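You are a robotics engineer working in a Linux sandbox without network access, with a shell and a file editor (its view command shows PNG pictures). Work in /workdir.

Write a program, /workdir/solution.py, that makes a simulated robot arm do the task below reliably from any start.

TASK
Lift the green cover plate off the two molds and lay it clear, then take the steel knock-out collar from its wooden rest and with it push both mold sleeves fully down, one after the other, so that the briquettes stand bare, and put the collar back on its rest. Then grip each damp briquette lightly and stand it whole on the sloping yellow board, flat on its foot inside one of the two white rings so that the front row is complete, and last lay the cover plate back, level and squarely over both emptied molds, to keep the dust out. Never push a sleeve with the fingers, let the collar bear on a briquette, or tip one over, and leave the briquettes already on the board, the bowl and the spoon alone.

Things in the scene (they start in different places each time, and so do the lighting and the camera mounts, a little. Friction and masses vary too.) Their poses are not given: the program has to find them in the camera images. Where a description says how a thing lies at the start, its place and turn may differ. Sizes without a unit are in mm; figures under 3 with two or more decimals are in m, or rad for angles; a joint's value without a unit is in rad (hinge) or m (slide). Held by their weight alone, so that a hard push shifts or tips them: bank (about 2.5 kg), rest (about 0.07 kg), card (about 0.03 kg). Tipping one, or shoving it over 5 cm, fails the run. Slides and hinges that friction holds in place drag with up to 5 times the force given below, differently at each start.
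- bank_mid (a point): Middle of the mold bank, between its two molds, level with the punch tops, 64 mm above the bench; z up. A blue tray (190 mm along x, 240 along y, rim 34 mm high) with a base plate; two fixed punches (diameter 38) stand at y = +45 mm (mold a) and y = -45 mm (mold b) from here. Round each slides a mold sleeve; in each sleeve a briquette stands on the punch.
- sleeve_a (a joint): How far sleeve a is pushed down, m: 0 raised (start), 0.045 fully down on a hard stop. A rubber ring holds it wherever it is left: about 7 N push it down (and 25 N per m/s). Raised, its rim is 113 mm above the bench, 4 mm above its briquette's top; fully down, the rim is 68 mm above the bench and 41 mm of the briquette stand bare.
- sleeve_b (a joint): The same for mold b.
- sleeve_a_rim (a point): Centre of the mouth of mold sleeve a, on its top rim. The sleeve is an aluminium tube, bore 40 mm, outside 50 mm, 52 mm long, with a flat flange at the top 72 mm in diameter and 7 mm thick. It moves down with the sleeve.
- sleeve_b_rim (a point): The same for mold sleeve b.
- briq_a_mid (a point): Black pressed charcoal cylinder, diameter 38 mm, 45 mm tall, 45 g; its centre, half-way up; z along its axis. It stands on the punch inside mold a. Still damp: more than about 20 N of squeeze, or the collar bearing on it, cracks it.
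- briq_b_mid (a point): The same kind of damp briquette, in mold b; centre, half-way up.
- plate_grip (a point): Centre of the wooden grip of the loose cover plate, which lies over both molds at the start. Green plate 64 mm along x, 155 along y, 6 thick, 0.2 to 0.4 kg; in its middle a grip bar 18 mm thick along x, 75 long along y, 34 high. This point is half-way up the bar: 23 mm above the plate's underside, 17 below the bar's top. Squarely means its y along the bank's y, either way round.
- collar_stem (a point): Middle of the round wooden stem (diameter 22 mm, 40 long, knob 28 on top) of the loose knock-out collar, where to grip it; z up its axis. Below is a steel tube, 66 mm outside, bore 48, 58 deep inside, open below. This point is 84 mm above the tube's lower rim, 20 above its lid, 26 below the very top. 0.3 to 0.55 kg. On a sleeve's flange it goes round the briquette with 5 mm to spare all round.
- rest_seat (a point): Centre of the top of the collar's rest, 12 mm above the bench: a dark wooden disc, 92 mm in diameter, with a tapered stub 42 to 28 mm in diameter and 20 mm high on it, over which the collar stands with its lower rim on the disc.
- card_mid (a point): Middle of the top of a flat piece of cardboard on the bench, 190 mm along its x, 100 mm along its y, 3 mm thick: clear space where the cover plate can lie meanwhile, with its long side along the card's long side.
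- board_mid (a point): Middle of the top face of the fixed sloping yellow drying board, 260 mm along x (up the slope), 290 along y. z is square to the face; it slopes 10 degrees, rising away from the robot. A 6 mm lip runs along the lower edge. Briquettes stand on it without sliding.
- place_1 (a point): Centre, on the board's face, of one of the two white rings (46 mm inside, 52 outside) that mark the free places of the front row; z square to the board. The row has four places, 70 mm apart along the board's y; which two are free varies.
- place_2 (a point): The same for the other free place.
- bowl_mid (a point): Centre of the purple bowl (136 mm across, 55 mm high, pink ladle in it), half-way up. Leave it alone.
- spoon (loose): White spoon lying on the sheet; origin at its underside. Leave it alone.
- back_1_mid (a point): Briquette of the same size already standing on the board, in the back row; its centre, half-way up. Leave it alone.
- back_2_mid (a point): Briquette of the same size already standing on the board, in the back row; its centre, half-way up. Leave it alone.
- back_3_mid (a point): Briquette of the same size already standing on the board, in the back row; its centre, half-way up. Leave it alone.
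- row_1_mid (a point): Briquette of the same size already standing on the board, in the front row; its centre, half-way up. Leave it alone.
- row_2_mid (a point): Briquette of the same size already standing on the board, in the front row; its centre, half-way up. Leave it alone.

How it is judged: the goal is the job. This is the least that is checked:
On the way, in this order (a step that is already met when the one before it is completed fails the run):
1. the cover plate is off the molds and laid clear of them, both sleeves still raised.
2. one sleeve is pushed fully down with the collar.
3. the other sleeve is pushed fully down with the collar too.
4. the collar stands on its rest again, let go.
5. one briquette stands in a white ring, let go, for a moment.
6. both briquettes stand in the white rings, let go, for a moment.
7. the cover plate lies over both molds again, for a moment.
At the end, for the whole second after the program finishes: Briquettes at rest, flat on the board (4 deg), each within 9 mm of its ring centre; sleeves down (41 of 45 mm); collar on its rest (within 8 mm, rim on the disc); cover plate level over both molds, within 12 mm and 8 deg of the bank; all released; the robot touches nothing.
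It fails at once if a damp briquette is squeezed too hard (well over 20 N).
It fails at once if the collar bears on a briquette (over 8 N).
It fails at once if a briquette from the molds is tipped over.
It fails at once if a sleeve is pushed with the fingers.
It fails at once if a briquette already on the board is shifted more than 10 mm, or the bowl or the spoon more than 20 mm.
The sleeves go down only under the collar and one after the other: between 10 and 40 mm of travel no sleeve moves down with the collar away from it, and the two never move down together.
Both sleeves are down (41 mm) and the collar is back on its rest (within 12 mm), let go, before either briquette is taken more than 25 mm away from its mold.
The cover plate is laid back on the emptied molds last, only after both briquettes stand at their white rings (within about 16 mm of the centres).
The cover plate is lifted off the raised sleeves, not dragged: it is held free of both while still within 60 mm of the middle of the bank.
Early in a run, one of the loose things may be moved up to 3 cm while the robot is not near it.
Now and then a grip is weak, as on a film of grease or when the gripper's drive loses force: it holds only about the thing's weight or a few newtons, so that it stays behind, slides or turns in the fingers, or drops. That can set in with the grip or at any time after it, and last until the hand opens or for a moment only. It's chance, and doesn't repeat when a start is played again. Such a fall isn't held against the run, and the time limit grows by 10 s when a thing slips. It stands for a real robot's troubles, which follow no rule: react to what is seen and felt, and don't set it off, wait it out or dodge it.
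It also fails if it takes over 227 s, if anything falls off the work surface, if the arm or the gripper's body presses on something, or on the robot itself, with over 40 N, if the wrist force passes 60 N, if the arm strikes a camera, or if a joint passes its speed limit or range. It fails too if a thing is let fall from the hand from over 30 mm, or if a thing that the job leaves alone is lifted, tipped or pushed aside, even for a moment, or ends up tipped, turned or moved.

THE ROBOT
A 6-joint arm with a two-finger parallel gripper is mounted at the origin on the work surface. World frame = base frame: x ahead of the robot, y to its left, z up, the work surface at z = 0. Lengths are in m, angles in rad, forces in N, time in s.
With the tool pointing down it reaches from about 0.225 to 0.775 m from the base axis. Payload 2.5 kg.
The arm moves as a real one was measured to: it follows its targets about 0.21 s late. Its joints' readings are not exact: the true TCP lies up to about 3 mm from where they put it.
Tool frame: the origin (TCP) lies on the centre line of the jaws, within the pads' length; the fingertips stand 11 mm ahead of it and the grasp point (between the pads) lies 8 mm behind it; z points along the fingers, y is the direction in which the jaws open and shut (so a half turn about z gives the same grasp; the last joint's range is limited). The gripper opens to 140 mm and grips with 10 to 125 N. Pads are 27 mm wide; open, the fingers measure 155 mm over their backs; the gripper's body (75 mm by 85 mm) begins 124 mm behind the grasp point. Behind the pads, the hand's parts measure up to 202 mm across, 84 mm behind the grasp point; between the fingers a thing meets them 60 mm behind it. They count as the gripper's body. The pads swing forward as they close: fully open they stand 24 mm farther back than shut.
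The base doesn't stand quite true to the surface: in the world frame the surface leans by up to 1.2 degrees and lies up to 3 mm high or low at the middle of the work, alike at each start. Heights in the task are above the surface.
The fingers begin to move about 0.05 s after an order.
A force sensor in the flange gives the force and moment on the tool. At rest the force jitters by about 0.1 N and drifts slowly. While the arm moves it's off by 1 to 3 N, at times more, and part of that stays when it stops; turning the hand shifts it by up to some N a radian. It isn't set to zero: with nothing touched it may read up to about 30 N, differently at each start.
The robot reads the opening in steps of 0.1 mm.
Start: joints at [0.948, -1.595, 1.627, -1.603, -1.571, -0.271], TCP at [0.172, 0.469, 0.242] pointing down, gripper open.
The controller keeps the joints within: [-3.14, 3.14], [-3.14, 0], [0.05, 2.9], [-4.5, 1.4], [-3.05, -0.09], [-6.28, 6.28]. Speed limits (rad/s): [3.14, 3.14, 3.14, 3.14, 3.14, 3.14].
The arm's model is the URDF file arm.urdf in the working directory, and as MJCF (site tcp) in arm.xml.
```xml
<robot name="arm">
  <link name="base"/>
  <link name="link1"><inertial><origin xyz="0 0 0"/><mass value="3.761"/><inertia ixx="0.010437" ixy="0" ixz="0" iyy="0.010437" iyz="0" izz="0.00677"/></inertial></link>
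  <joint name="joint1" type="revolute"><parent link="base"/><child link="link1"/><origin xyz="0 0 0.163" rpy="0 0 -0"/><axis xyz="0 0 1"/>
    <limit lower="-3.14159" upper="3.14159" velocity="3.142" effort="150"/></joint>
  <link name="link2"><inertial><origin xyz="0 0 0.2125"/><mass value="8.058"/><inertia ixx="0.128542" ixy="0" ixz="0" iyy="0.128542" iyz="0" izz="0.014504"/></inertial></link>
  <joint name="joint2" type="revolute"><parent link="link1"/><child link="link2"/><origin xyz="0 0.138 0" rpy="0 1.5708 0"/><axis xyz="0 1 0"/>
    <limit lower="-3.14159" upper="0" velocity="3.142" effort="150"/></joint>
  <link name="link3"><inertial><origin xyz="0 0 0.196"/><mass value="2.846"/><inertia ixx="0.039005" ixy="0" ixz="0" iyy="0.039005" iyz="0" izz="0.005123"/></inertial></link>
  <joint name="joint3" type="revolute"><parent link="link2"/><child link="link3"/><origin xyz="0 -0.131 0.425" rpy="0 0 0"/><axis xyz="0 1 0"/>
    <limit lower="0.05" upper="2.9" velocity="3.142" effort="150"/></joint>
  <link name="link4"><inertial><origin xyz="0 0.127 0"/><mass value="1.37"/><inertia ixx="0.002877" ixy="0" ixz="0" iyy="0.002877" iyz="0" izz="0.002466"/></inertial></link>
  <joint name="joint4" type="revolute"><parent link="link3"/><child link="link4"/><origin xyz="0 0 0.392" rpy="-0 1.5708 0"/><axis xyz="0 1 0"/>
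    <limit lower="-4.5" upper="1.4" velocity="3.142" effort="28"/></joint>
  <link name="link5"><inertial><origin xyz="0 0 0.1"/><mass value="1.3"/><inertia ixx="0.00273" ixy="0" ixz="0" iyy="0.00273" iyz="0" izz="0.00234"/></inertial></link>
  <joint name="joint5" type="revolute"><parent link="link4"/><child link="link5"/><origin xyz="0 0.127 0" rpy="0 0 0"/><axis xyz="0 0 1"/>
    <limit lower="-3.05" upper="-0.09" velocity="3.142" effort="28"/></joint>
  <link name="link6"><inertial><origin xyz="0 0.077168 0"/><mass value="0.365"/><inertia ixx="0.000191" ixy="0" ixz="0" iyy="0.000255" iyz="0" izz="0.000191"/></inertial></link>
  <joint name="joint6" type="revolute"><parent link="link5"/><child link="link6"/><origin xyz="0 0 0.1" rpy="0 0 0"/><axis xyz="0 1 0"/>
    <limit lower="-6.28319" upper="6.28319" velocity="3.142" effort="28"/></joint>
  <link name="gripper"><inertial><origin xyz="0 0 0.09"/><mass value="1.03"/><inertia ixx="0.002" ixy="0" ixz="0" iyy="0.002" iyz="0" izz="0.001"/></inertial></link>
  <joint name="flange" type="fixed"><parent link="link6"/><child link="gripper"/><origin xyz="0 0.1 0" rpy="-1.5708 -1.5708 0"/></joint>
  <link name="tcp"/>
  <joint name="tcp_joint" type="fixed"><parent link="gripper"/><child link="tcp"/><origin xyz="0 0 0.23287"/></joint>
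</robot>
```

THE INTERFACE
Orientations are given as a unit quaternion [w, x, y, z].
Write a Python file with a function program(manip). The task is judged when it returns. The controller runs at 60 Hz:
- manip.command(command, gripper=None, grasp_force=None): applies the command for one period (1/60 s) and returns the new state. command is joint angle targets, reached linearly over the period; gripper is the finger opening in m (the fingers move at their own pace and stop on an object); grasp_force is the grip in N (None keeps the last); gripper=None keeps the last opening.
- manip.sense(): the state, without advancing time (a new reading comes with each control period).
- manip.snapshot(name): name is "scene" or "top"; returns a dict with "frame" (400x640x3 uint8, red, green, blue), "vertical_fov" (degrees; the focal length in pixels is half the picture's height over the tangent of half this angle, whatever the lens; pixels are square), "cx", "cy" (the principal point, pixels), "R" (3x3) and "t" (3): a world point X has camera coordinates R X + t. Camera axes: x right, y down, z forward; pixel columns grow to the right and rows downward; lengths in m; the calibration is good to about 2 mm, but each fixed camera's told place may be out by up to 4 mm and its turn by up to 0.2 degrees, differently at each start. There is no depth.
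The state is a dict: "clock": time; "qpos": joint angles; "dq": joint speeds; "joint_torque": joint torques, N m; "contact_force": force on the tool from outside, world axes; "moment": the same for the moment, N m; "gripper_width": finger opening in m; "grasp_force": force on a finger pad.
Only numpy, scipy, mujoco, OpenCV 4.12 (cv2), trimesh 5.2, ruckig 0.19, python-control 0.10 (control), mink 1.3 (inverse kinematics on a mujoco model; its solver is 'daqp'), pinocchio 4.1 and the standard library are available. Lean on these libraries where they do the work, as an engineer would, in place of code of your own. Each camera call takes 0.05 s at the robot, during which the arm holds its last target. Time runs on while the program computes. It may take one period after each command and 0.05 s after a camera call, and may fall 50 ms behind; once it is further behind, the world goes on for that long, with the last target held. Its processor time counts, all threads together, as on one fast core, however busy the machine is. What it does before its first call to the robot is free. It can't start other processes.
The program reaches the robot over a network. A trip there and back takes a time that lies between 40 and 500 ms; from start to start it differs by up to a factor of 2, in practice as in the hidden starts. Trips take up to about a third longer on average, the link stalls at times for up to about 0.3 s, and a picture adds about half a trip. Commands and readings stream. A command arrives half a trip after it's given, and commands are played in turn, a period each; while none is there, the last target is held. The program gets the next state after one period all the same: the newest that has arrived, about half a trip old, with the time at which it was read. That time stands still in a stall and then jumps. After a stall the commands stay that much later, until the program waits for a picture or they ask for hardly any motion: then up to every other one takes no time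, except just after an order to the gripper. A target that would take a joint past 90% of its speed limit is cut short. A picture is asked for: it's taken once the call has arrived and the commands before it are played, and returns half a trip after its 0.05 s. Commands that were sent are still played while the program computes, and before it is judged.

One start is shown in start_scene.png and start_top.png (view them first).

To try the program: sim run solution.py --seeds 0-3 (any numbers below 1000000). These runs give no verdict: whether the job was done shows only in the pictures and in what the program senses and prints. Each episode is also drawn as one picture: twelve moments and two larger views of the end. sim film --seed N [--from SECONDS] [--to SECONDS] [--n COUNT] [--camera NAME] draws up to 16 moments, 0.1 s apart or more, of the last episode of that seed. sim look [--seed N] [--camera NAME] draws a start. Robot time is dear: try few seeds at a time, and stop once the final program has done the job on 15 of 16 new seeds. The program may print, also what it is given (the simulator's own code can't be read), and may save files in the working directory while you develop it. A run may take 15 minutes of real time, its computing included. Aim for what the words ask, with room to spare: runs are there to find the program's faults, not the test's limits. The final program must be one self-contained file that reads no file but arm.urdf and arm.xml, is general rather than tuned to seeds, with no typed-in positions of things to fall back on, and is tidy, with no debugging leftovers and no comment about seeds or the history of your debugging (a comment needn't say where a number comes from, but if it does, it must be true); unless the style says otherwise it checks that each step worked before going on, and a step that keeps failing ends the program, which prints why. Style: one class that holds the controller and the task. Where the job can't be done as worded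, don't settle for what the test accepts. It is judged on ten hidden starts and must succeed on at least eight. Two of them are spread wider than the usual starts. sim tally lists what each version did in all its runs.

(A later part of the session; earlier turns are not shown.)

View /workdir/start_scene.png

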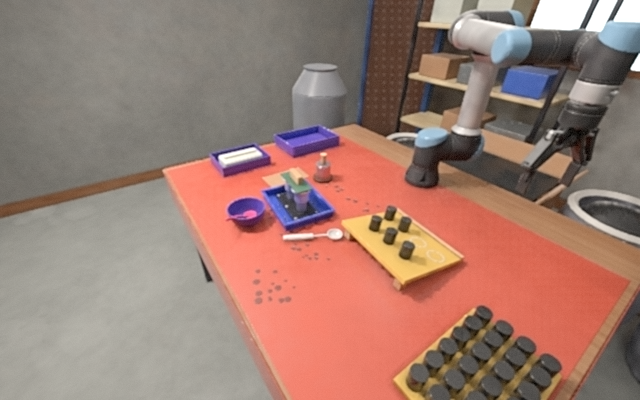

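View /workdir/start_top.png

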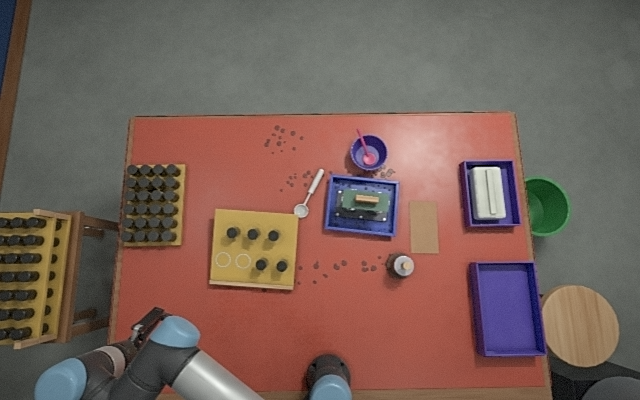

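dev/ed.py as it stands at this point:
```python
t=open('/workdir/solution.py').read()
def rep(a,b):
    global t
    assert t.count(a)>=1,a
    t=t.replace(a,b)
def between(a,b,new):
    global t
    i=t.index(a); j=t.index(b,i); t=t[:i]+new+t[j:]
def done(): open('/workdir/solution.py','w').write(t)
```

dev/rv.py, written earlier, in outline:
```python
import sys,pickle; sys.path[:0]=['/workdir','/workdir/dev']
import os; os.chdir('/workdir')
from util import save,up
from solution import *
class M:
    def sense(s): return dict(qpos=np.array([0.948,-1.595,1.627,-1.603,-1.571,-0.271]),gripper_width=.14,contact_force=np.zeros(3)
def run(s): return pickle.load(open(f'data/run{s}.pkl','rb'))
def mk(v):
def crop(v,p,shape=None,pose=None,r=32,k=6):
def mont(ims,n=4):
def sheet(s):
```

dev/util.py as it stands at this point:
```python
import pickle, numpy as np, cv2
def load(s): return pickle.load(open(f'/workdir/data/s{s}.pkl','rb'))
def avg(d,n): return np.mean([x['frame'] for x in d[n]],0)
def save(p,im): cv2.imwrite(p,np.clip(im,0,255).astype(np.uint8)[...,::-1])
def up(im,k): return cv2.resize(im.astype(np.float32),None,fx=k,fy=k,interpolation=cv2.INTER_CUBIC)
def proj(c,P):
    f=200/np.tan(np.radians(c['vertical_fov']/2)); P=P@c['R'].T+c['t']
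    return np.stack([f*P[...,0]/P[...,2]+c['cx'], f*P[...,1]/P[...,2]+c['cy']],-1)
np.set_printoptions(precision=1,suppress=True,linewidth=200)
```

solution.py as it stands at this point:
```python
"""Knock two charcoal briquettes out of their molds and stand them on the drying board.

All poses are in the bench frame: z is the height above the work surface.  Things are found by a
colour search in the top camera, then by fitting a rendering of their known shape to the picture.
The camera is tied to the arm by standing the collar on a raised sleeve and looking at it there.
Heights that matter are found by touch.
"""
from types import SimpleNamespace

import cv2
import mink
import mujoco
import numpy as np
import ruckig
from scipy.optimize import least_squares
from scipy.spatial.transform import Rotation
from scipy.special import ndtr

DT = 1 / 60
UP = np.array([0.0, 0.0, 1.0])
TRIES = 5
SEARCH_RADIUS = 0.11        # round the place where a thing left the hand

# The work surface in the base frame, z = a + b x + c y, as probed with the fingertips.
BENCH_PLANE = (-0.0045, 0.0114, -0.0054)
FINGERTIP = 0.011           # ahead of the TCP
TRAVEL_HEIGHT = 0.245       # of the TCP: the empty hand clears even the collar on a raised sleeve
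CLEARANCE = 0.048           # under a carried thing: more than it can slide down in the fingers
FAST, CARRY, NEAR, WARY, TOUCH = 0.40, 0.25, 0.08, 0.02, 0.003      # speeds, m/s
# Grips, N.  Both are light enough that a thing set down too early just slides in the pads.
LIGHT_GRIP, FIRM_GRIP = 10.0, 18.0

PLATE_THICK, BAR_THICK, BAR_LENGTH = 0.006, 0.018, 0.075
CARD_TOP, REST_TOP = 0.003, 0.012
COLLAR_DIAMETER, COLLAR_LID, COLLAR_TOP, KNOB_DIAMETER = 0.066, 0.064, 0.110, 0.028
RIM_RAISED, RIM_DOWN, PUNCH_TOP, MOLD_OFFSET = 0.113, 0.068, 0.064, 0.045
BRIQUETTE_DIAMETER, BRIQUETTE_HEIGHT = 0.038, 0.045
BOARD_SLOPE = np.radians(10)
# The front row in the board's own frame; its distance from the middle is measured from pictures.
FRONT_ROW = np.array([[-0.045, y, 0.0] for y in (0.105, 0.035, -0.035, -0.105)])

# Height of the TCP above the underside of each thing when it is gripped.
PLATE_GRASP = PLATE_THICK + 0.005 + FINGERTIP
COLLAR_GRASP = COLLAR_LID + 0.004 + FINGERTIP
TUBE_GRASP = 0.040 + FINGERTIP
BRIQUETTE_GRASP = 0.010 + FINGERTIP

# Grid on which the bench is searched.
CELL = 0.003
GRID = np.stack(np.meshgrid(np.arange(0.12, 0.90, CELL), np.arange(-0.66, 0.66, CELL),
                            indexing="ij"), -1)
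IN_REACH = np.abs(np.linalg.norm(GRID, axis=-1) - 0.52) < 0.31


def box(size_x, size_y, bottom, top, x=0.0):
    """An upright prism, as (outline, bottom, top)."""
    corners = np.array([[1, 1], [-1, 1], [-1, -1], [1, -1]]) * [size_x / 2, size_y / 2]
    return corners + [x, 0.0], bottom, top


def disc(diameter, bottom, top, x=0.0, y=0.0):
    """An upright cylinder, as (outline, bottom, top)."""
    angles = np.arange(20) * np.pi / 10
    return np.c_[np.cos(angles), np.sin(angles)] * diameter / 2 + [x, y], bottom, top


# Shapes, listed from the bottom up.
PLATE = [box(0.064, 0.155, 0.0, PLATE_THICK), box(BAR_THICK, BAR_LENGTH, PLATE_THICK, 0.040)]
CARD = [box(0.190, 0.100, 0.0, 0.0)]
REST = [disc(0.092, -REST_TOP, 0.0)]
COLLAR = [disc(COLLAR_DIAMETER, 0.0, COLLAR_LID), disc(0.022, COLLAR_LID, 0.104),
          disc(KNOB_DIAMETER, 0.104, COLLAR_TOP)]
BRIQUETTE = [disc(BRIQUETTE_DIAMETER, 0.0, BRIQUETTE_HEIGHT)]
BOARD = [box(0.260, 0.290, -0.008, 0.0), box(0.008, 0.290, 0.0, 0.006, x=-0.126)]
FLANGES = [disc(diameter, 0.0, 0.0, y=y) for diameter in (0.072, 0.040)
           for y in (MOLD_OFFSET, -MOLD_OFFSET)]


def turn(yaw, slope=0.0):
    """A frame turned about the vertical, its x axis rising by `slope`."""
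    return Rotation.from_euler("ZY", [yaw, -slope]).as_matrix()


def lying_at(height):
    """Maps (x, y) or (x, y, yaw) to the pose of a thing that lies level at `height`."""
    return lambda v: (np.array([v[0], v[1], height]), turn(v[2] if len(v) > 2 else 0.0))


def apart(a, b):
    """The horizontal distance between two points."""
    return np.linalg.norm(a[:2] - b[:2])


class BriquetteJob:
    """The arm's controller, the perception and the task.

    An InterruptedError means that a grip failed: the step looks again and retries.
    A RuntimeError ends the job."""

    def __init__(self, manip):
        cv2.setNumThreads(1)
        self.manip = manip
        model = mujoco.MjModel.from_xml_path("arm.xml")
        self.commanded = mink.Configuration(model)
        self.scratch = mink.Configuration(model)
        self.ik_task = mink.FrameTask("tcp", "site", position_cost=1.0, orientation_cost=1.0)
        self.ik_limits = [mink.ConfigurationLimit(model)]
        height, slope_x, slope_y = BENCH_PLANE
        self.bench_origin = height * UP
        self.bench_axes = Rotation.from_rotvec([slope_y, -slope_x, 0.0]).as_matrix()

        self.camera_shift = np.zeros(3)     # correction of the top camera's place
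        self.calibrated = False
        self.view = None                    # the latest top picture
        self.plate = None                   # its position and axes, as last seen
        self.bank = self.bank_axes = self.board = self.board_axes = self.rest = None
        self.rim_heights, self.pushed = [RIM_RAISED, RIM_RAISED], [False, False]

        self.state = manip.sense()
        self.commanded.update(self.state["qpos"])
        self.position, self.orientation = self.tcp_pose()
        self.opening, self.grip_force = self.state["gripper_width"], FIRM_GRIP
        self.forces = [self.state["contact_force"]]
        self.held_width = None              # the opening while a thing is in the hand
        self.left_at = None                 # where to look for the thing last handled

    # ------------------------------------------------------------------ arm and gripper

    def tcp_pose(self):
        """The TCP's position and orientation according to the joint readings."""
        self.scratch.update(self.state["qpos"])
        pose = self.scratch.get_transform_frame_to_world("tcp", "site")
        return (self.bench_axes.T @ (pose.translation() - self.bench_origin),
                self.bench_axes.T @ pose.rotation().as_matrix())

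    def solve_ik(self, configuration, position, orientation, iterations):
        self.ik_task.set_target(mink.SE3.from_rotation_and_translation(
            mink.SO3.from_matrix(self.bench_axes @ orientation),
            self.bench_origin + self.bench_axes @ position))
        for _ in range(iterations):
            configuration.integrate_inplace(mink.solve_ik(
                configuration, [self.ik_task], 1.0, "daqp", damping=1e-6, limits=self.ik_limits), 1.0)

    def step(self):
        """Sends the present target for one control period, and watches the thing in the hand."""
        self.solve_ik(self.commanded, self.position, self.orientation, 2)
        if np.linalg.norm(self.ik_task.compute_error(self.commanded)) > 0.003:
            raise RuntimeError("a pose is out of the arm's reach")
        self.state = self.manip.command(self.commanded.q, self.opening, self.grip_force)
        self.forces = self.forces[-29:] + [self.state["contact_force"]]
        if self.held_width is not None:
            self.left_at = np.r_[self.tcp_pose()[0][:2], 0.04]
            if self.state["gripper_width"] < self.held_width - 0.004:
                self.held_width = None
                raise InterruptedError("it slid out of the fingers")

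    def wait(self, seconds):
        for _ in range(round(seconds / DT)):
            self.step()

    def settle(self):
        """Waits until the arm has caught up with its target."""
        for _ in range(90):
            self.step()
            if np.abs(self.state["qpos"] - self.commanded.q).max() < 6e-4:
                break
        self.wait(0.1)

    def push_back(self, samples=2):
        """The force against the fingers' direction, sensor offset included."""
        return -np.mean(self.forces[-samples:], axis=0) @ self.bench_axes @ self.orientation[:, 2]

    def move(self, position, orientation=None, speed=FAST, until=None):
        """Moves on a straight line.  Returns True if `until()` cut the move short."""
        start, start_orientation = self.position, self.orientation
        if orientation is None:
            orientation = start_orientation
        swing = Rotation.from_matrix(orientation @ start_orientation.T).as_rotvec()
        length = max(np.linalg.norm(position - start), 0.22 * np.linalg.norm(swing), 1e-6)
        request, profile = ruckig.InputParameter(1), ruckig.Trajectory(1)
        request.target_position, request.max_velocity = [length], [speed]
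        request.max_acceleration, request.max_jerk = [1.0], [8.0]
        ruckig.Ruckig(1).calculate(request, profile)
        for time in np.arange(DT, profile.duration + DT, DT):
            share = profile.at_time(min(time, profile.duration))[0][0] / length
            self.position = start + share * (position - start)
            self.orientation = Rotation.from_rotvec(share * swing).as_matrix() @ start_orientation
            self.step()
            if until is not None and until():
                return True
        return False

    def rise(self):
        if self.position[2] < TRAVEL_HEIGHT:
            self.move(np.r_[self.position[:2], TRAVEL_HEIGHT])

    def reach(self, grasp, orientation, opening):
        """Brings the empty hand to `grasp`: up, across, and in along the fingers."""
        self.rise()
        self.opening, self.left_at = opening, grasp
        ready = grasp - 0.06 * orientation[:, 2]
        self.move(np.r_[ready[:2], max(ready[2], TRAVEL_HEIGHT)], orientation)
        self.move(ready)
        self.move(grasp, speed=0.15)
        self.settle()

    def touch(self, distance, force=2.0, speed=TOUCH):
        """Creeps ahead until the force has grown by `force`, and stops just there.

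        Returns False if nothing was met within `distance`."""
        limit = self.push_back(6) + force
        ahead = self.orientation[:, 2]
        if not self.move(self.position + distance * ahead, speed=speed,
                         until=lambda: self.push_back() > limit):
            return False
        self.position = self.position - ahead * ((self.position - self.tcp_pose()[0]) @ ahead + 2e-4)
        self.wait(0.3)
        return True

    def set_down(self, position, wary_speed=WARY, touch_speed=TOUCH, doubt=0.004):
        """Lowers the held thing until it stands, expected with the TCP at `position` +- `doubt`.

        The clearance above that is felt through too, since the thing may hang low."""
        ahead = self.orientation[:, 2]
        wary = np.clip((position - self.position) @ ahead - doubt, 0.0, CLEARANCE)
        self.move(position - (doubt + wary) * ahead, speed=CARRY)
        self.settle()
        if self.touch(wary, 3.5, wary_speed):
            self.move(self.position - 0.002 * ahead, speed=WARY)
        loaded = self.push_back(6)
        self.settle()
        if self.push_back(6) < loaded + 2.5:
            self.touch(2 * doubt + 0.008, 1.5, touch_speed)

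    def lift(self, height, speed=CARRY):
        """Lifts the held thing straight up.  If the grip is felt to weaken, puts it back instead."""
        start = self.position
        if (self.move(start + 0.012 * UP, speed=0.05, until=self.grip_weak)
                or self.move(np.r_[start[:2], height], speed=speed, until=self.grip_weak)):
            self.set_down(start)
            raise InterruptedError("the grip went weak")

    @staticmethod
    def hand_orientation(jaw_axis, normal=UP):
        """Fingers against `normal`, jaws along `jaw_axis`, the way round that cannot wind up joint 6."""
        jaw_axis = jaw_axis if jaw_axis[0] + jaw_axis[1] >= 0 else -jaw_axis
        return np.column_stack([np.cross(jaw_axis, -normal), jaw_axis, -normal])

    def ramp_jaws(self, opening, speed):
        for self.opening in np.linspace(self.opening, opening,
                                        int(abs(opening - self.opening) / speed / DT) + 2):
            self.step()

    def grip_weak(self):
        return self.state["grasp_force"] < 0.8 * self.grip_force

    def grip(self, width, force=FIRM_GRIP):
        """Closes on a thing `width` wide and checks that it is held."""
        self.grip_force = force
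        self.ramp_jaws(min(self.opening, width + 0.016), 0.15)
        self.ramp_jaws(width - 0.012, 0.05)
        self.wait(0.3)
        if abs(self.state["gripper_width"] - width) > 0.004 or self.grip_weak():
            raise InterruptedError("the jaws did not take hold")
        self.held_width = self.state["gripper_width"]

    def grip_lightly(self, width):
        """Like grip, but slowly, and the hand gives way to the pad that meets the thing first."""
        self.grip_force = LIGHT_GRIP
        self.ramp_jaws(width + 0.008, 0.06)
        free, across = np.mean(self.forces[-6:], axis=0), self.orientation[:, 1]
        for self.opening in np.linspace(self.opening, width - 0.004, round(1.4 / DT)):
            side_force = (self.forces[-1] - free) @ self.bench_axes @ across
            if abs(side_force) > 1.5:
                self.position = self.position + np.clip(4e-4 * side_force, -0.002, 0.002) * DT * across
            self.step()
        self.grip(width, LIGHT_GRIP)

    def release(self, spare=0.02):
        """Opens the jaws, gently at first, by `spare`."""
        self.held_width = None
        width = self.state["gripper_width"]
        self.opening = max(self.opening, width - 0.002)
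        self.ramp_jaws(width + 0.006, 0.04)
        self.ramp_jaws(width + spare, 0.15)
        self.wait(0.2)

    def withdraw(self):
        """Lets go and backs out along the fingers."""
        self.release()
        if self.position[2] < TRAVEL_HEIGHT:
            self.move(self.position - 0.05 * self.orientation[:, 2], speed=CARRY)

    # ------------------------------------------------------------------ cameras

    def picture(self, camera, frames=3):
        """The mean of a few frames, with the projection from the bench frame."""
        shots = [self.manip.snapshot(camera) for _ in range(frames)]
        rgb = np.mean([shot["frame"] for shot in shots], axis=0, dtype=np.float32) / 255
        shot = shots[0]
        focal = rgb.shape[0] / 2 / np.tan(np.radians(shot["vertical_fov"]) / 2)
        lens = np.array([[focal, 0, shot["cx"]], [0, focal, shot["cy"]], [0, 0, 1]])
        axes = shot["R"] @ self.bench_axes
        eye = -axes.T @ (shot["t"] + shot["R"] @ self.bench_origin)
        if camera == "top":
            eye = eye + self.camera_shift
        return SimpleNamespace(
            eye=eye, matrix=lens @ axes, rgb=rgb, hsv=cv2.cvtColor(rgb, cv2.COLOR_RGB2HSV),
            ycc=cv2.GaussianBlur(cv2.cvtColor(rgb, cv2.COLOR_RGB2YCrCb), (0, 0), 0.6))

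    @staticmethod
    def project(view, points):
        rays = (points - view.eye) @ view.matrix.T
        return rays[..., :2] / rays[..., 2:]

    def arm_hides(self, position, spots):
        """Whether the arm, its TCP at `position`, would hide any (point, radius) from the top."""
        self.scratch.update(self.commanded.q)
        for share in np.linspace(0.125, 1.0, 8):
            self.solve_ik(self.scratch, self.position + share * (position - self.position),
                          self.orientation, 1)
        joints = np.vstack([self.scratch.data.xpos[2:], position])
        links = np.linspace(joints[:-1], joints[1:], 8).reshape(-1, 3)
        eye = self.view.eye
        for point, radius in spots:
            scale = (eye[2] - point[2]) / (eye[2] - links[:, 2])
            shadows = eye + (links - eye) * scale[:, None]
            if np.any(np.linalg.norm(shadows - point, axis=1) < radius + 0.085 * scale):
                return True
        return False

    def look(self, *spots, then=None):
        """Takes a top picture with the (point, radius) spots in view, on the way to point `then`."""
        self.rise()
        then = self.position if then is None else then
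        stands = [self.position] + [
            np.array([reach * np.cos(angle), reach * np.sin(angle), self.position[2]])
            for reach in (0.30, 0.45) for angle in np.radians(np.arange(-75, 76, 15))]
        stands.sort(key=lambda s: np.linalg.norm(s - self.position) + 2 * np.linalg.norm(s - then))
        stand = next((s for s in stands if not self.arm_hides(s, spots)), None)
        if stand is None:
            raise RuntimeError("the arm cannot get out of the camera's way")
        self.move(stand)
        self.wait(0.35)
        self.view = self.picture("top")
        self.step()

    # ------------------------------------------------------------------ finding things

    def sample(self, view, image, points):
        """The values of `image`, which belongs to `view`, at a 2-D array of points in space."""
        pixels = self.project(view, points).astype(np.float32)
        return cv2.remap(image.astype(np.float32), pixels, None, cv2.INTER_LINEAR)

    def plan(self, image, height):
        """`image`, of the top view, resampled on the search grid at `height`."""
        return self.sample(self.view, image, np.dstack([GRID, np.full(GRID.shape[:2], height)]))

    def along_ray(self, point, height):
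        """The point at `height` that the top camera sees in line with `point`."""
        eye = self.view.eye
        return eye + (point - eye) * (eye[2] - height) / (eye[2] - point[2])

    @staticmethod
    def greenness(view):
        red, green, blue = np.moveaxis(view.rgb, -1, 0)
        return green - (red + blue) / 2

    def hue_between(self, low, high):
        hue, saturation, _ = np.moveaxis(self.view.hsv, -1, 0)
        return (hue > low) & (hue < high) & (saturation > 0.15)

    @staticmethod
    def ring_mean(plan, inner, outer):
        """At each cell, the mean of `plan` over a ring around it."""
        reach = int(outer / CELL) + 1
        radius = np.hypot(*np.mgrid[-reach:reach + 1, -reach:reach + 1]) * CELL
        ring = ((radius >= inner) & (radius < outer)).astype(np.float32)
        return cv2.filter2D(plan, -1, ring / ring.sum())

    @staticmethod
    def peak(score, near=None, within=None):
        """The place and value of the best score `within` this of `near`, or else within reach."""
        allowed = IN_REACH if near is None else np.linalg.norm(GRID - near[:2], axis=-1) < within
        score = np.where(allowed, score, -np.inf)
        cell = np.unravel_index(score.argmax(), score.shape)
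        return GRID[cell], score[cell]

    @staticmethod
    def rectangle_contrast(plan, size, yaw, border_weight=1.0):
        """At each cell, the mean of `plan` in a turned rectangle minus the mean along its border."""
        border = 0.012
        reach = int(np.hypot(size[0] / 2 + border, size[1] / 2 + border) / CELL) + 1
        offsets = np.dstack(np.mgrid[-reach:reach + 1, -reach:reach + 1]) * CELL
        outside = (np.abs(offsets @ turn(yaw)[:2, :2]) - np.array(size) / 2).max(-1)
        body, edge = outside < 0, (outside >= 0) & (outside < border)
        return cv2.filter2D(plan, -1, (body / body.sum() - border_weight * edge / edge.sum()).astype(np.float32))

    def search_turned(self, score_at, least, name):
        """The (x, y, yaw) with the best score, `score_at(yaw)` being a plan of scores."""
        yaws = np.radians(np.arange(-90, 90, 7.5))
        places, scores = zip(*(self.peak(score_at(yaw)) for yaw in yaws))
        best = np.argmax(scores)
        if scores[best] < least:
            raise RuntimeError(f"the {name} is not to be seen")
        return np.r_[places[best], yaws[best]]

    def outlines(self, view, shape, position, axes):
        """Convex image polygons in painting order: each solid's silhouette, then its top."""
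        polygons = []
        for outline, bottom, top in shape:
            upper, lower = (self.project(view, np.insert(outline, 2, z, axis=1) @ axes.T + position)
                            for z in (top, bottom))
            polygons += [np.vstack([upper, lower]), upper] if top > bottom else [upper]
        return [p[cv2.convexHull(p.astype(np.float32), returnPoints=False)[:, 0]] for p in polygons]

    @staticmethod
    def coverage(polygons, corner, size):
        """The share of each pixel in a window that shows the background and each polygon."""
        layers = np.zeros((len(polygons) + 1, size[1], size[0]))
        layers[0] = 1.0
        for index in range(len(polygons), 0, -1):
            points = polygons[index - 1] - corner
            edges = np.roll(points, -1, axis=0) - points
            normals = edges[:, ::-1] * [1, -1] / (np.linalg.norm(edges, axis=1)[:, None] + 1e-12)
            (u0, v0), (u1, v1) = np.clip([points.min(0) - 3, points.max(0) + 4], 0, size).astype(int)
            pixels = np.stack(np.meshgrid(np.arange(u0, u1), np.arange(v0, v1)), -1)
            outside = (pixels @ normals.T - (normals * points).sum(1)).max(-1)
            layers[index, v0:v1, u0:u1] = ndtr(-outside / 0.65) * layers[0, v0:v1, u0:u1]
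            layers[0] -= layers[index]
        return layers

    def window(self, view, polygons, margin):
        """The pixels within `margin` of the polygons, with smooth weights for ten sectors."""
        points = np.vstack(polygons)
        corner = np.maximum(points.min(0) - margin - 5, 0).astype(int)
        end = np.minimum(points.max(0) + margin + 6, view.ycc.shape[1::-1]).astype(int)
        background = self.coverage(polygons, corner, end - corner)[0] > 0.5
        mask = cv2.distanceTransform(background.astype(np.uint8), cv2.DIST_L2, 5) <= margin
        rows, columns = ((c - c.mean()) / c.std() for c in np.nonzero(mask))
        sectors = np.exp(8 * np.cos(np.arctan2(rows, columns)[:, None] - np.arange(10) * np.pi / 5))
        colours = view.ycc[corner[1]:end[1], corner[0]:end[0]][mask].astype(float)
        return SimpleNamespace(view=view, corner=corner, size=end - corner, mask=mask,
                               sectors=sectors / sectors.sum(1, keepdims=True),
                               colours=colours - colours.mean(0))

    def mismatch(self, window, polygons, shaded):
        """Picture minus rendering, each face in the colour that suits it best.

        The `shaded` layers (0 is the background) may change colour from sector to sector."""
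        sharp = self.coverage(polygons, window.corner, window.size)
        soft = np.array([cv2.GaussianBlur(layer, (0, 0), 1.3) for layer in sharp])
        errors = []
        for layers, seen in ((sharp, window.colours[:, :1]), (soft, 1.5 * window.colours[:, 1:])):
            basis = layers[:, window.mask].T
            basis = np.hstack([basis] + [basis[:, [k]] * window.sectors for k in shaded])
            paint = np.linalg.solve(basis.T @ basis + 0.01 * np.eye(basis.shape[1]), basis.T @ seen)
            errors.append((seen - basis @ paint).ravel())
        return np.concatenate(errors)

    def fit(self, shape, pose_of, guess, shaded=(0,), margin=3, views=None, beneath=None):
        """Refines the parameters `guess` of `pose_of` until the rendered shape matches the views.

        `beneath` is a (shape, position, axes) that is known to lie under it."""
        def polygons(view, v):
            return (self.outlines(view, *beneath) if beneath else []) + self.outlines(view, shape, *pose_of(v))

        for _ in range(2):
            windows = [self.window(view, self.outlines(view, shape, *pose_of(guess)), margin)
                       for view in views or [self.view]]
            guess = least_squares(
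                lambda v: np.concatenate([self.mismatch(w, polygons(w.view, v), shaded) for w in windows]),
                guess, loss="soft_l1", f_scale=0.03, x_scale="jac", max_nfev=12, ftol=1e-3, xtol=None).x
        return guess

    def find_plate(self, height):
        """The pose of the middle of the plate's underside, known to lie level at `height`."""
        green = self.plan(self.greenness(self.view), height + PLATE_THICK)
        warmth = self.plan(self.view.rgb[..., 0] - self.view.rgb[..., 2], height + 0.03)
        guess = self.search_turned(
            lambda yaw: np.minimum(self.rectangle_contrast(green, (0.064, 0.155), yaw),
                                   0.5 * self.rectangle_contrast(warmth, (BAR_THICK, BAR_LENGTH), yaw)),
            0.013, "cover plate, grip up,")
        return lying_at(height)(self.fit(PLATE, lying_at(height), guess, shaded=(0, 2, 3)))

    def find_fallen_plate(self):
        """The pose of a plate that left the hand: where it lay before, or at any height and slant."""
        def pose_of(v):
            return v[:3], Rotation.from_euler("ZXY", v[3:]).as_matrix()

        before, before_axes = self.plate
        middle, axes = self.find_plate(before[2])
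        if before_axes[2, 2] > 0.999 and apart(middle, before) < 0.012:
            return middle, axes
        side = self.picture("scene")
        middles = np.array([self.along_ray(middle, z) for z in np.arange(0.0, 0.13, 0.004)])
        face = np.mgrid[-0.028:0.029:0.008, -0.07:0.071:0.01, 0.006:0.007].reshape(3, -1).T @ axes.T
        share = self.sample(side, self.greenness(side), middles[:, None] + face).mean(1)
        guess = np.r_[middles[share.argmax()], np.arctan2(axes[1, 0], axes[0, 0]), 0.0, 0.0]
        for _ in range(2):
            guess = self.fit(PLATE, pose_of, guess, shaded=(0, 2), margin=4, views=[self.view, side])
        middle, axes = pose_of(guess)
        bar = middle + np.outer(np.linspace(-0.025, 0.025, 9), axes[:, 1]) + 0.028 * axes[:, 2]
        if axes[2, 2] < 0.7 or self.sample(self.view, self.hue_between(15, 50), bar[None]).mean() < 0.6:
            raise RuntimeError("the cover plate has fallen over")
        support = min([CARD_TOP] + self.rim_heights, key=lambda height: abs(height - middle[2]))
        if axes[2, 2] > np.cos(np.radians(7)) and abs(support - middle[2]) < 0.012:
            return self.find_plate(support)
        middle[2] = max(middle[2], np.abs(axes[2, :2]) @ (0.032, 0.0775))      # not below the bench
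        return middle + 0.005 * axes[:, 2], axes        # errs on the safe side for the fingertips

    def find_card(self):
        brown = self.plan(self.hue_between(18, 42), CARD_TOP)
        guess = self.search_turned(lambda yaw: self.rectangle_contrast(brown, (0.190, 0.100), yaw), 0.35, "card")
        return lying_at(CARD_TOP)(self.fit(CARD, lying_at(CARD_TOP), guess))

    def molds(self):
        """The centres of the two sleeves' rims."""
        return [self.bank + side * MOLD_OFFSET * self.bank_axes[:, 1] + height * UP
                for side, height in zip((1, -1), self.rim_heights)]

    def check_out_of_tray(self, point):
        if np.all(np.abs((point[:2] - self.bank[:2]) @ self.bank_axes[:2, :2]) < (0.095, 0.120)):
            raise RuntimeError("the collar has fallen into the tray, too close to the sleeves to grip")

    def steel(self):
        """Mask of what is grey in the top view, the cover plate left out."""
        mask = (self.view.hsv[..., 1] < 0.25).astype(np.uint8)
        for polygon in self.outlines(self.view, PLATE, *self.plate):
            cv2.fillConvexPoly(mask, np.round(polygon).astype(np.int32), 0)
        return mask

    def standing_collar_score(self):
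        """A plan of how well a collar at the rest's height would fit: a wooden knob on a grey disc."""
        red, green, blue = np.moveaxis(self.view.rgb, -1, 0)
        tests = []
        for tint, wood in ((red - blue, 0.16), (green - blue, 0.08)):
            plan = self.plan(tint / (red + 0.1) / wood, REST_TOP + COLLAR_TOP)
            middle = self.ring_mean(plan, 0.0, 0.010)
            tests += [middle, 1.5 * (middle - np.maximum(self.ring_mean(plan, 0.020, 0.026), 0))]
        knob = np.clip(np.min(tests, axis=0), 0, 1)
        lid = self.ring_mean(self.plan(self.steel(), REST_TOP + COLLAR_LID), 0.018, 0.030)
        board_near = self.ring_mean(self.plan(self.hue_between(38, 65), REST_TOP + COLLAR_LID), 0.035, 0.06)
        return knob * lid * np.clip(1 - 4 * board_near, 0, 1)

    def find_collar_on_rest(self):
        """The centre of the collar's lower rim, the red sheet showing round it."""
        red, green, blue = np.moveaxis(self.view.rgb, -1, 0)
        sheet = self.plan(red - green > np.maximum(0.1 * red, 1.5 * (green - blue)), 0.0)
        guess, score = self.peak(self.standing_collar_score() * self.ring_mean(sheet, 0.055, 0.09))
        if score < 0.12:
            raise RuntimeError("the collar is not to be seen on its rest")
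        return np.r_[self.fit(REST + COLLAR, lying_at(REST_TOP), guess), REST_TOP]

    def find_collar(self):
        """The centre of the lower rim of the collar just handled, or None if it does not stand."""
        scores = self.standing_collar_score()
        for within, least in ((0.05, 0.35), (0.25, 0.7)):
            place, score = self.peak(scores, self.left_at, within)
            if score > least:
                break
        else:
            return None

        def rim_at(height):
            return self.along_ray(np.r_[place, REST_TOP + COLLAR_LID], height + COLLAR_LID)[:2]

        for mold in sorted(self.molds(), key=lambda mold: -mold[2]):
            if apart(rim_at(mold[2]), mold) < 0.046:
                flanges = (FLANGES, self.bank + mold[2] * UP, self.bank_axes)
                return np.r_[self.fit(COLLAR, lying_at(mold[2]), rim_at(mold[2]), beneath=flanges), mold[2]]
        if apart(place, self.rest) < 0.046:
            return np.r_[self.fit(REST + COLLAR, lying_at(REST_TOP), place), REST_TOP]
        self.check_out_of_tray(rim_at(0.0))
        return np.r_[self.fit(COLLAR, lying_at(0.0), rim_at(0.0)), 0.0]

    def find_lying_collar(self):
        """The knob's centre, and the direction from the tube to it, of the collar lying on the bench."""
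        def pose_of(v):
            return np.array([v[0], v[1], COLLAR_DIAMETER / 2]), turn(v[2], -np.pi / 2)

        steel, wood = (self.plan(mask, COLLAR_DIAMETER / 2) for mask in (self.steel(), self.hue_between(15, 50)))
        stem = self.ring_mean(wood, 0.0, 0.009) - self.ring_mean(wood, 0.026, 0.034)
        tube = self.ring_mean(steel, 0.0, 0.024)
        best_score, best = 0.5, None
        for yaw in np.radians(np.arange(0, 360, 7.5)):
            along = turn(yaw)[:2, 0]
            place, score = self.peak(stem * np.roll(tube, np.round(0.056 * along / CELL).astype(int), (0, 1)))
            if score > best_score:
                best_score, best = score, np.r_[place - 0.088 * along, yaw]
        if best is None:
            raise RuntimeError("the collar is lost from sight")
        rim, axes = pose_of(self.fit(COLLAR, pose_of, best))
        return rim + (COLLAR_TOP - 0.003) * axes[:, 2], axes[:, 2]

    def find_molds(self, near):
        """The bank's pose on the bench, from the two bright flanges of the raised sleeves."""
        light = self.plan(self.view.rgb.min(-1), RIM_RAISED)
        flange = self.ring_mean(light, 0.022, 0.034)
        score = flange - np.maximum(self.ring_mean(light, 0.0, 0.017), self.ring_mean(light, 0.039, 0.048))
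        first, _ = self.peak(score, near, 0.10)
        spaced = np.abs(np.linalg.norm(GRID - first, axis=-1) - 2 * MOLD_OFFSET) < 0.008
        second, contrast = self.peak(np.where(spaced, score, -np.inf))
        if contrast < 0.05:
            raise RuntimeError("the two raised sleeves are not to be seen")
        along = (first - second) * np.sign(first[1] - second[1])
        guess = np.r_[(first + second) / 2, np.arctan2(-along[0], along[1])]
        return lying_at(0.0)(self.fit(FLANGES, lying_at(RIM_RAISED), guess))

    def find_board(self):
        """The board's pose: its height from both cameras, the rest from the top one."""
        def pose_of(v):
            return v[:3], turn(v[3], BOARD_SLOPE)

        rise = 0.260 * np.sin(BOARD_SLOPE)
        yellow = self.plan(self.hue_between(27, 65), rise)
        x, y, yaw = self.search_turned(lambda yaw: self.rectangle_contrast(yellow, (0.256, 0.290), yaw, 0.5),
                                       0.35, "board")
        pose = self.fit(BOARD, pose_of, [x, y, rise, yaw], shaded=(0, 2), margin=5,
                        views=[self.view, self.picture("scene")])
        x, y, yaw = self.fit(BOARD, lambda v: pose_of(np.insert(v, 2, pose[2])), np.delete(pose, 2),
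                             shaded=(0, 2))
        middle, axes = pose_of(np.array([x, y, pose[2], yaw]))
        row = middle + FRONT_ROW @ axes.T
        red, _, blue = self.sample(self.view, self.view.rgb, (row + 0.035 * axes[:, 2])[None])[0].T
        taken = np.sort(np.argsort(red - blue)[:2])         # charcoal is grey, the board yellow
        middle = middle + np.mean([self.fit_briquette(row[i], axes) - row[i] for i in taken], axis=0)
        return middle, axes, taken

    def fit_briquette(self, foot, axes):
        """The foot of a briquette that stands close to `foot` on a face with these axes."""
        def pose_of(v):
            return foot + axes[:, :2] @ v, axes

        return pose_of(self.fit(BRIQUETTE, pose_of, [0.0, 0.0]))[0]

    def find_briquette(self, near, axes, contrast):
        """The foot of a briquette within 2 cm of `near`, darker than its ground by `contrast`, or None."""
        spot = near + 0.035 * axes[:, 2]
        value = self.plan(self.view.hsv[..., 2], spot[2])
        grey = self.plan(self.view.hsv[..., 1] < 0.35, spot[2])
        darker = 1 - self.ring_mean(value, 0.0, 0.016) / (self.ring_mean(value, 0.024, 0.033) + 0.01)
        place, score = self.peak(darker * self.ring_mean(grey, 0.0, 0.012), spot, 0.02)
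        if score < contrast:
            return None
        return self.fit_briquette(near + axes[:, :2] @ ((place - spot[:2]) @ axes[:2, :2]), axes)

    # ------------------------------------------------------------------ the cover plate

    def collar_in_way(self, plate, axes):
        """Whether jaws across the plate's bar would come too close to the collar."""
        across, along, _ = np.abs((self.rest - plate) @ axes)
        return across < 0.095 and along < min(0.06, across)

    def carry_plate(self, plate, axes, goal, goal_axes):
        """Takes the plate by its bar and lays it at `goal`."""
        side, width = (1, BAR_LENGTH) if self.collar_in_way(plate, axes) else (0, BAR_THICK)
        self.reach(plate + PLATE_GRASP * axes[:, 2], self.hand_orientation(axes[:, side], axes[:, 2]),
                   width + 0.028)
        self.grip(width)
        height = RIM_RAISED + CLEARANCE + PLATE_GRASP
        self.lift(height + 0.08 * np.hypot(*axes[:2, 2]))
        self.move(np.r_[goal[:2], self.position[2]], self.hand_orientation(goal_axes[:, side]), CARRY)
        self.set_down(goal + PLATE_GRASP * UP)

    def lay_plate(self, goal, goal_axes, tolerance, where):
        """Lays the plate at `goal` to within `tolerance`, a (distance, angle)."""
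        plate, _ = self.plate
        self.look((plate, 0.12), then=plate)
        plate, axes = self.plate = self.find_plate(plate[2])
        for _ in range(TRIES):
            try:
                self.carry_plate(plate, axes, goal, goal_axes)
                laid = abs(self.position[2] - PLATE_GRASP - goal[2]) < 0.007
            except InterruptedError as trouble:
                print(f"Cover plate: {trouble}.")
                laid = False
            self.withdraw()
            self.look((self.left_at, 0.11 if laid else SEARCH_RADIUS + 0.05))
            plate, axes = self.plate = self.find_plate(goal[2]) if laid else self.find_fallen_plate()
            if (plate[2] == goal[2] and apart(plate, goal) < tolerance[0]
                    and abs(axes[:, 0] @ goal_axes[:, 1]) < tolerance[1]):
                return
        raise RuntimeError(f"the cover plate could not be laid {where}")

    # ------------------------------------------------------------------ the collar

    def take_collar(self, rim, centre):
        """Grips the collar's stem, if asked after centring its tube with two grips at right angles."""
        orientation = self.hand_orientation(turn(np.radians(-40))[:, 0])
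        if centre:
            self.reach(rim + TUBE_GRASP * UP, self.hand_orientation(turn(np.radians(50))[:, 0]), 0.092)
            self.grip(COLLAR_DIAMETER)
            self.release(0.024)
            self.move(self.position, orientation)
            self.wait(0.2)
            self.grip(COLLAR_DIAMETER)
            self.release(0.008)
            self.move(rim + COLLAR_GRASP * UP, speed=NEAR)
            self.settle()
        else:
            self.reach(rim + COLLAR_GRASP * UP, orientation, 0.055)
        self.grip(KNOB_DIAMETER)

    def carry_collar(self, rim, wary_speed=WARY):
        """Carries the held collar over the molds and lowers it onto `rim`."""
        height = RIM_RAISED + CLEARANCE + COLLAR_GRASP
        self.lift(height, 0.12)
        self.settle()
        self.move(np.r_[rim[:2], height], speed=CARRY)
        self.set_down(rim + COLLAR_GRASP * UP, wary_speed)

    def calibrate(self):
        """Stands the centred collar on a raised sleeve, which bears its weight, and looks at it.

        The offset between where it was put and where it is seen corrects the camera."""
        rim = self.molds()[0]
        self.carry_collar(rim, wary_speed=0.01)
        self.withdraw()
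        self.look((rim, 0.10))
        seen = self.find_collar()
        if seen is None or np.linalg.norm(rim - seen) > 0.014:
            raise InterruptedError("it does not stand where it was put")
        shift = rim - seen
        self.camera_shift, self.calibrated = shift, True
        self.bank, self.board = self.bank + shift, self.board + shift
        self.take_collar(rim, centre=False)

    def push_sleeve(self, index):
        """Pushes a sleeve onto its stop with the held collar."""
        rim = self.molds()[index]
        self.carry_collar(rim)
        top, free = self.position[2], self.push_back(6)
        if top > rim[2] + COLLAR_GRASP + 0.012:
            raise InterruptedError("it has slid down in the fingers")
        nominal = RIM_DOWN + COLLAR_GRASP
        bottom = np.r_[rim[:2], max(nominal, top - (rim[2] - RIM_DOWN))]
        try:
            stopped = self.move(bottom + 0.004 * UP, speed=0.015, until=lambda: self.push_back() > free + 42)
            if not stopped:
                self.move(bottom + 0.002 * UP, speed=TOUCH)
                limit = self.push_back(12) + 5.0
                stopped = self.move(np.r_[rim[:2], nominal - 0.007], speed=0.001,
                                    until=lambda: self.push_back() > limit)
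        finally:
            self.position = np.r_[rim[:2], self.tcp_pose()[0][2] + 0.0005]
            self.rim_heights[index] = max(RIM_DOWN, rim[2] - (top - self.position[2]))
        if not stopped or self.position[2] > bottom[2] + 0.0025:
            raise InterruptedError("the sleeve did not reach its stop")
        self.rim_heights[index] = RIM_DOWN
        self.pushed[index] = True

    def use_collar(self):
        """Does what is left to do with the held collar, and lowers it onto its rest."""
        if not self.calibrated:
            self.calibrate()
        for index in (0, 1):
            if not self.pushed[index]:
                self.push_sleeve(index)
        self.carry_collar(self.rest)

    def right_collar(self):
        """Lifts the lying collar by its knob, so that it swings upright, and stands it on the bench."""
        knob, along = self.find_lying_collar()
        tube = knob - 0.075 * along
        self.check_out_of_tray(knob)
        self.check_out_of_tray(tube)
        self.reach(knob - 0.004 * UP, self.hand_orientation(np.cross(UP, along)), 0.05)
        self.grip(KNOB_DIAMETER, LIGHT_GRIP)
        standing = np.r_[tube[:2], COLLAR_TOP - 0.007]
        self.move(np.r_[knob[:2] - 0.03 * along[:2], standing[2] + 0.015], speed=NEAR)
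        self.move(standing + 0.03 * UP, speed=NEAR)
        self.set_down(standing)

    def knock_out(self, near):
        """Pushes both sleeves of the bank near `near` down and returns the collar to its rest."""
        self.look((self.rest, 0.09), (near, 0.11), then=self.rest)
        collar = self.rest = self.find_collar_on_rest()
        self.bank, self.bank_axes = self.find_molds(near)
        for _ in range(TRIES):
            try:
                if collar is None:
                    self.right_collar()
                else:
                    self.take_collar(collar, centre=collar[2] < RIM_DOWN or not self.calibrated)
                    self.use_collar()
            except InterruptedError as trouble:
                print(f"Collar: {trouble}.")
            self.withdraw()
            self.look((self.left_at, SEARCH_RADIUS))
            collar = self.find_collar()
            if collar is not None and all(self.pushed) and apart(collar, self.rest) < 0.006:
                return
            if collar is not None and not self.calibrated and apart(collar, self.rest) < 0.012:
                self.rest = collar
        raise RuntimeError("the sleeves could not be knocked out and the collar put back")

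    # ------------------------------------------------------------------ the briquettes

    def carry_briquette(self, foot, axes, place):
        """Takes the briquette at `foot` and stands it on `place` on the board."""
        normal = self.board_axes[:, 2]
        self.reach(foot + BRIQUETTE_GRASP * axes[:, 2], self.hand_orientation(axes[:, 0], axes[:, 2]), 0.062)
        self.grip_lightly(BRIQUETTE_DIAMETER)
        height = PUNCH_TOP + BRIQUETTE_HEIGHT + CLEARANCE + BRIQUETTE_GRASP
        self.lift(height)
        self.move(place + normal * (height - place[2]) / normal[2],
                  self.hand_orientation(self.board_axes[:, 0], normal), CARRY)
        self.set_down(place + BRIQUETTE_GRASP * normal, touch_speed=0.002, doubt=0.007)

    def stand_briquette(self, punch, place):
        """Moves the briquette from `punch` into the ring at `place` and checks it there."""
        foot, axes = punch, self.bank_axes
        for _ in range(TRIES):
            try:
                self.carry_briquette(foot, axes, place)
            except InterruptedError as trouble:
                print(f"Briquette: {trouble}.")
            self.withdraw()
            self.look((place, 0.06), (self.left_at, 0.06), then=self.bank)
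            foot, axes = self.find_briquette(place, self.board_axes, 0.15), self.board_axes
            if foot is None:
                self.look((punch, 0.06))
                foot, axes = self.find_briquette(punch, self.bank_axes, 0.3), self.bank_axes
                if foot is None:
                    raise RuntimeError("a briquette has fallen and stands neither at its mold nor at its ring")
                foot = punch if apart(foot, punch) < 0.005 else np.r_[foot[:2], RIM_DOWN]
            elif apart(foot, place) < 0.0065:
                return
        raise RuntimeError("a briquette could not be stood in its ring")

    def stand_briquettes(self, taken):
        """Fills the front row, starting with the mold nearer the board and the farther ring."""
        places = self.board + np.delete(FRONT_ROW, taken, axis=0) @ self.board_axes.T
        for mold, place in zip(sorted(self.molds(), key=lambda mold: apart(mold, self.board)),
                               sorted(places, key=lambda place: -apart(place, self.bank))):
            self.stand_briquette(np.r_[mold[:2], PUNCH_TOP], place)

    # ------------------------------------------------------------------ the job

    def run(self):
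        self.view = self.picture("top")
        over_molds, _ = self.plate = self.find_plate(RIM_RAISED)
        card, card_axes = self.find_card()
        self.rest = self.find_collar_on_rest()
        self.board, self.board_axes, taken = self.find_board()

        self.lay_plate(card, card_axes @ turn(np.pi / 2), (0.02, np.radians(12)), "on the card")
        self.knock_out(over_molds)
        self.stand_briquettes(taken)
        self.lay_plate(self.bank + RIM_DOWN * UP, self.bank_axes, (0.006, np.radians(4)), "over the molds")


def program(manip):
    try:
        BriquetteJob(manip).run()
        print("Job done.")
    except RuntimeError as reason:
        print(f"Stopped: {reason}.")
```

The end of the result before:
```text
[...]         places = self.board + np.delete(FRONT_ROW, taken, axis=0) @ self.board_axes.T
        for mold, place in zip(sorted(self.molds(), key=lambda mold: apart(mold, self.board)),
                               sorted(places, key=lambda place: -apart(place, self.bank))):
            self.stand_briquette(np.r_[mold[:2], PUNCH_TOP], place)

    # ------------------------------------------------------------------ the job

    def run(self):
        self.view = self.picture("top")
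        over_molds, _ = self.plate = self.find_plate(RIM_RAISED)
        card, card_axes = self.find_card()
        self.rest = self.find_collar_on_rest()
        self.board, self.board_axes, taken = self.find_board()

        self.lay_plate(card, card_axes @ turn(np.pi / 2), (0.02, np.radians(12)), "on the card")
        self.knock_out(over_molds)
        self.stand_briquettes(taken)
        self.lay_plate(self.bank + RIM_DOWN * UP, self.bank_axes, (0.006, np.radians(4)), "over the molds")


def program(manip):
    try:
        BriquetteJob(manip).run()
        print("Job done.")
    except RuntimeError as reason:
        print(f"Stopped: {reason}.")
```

```bash
cd /workdir/dev; python3 - <<'E'
from ed import *
between('''        """The centre of the collar's lower rim, the red sheet''','''        if score < 0.12''','''        """The centre of the collar's lower rim: over a dark disc, the red sheet showing round it."""
        red, green, blue = np.moveaxis(self.view.rgb, -1, 0)
        sheet = self.plan(red - green > np.maximum(0.1 * red, 1.5 * (green - blue)), 0.0)
        value = self.plan(self.view.hsv[..., 2], REST_TOP)
        darker = 1 - self.ring_mean(value, 0.034, 0.044) / (self.ring_mean(value, 0.050, 0.065) + 0.01)
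        guess, score = self.peak(self.standing_collar_score() * np.clip(darker / 0.2, 0, 1)
                                 * np.minimum(self.ring_mean(sheet, 0.055, 0.09) / 0.6, 1))
''')
rep('''class BriquetteJob:''','''def on_arc(start, end, share):
    """The point `share` of the way from `start` to `end`, swinging round the base, not past it."""
    (radius, angle, height), (radius_to, angle_to, height_to) = (
        (np.hypot(x, y), np.arctan2(y, x), z) for x, y, z in (start, end))
    radius, angle = radius + share * (radius_to - radius), angle + share * (angle_to - angle)
    return np.array([radius * np.cos(angle), radius * np.sin(angle), height + share * (height_to - height)])


class BriquetteJob:''')
rep("self.position = start + share * (position - start)","self.position = on_arc(start, position, share)")
rep("Moves on a straight line.  Returns","Moves the TCP to a pose.  Returns")
rep('''self.solve_ik(self.scratch, self.position + share * (position - self.position),
                          self.orientation, 1)''','''self.solve_ik(self.scratch, on_arc(self.position, position, share), self.orientation, 1)''')
rep("self.touch(2 * doubt + 0.008, 1.5, touch_speed)","self.touch((position - self.position) @ ahead + doubt + 0.008, 1.5, touch_speed)")
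rep("def touch(self, distance, force=2.0, speed=TOUCH):","def touch(self, distance, force, speed):")
rep('''        self.wait(0.3)
        if abs(self.state["gripper_width"] - width)''','''        for _ in range(round(1.0 / DT)):
            if not self.grip_weak():
                break
            self.step()
        self.wait(0.25)
        if abs(self.state["gripper_width"] - width)''')
rep("if (plate[2] == goal[2] and apart(plate, goal) < tolerance[0]\n                    and abs(axes[:, 0] @ goal_axes[:, 1]) < tolerance[1]):\n                return",
'''distance, angle = apart(plate, goal), np.arcsin(min(abs(axes[:, 0] @ goal_axes[:, 1]), 1.0))
            if np.isclose(plate[2], goal[2]) and distance < tolerance[0] and angle < tolerance[1]:
                print(f"The cover plate lies {where}, {distance * 1000:.1f} mm and {np.degrees(angle):.1f} deg off.")
                return''')
rep("        self.pushed[index] = True\n","        self.pushed[index] = True\n        print(f\"Sleeve {'ab'[index]} is on its stop after {(top - self.position[2]) * 1000:.1f} mm.\")\n")
rep("apart(collar, self.rest) < 0.006:\n","apart(collar, self.rest) < 0.006:\n                print(f\"The collar is on its rest, {apart(collar, self.rest) * 1000:.1f} mm off.\")\n")
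rep("            elif apart(foot, place) < 0.0065:\n","            elif apart(foot, place) < 0.0065:\n                print(f\"A briquette stands in its ring, {apart(foot, place) * 1000:.1f} mm off.\")\n")
rep("        self.ramp_jaws(min(self.opening, width + 0.016), 0.15)\n","        self.ramp_jaws(min(self.opening, width + 0.016), 0.15)\n")
done()
E
OMP_NUM_THREADS=1 python3 t9.py "(7,8,12,13,15,17,18,19,20)" | grep -e on_rest
python3 - <<'E'
from rv import *
import util
class M2(M):
    def snapshot(s,n): s.k+=1; return s.d[n][s.k%4]
def margin(J):
    pk=J.peak; S=[]; J.peak=lambda sc,*a:(S.append(sc),pk(sc,*a))[1]; p=J.find_collar_on_rest(); del J.peak; d=np.linalg.norm(GRID-p[:2],axis=-1); return '%.2f/%.2f'%(S[0][d<.02].max(),S[0][(d>.04)&IN_REACH].max())
for s in range(12):
    m=M2(); m.k=0; m.d=util.load(s); J=BriquetteJob(m); J.view=J.picture('top'); J.plate=J.find_plate(RIM_RAISED); print(s,margin(J),end='; ')
for s in (12,13,15,16,17,18,19,20):
    J.view=mk(run(s)['views'][0]); J.plate=J.find_plate(RIM_RAISED); print(s,margin(J),end='; ')
E
```

```text
7 find_collar_on_rest 0: 0.0(0.756) 0.0(0.545) 0.0(0.779) 0.1(0.714) 0.0(0.741) 0.0(0.538) 0.1(0.933)
8 find_collar_on_rest 0: 0.1(0.984) 0.1(0.870) 0.1(0.817) 0.2(0.986) 0.4(0.547) 0.0(0.837) 0.0(0.551)
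12 find_collar_on_rest 0: 0.0(0.986) 0.0(0.921) 0.0(0.766) 0.2(0.972) 0.3(0.997) 0.1(0.817) 0.1(0.716)
13 find_collar_on_rest 0: 0.0(0.781) 0.0(0.559) 0.0(0.475) 0.0(0.837) 0.0(0.763) 0.0(0.609) 0.0(0.606)
15 find_collar_on_rest 0: 0.0(0.904) 0.1(0.761) 0.1(0.695) 0.2(0.817) 0.3(0.904) 0.1(0.654) 0.1(0.660)
17 find_collar_on_rest 0: 0.0(0.641) 0.0(0.360) 0.0(0.483) 0.1(0.539) 0.0(0.616) 0.0(0.381) 0.0(0.684)
18 find_collar_on_rest 0: 0.0(0.928) 0.0(0.623) 0.0(0.624) 0.1(0.843) 0.3(0.628) 0.0(0.655) 0.1(0.554)
19 find_collar_on_rest 0: 0.0(0.963) 0.0(0.907) 0.0(0.940) 0.1(0.972) 1.0(0.963) 0.0(0.842) 0.1(0.897)
20 find_collar_on_rest 0: 0.0(0.894) 0.0(0.547) 0.0(0.552) 0.1(0.793) 0.2(0.914) 0.1(0.572) 0.1(0.787)
0 0.98/0.27; 1 0.85/0.24; 2 0.86/0.24; 3 0.78/0.25; 4 0.96/0.21; 5 0.98/0.42; 6 0.82/0.21; 7 0.75/0.21; 8 0.99/0.34; 9 0.89/0.21; 10 0.95/0.17; 11 0.86/0.20; 12 0.99/0.19; 13 0.78/0.10; 15 0.90/0.28; 16 1.00/0.22; 17 0.64/0.13; 18 0.93/0.19; 19 0.96/0.12; 20 0.89/0.30;
```

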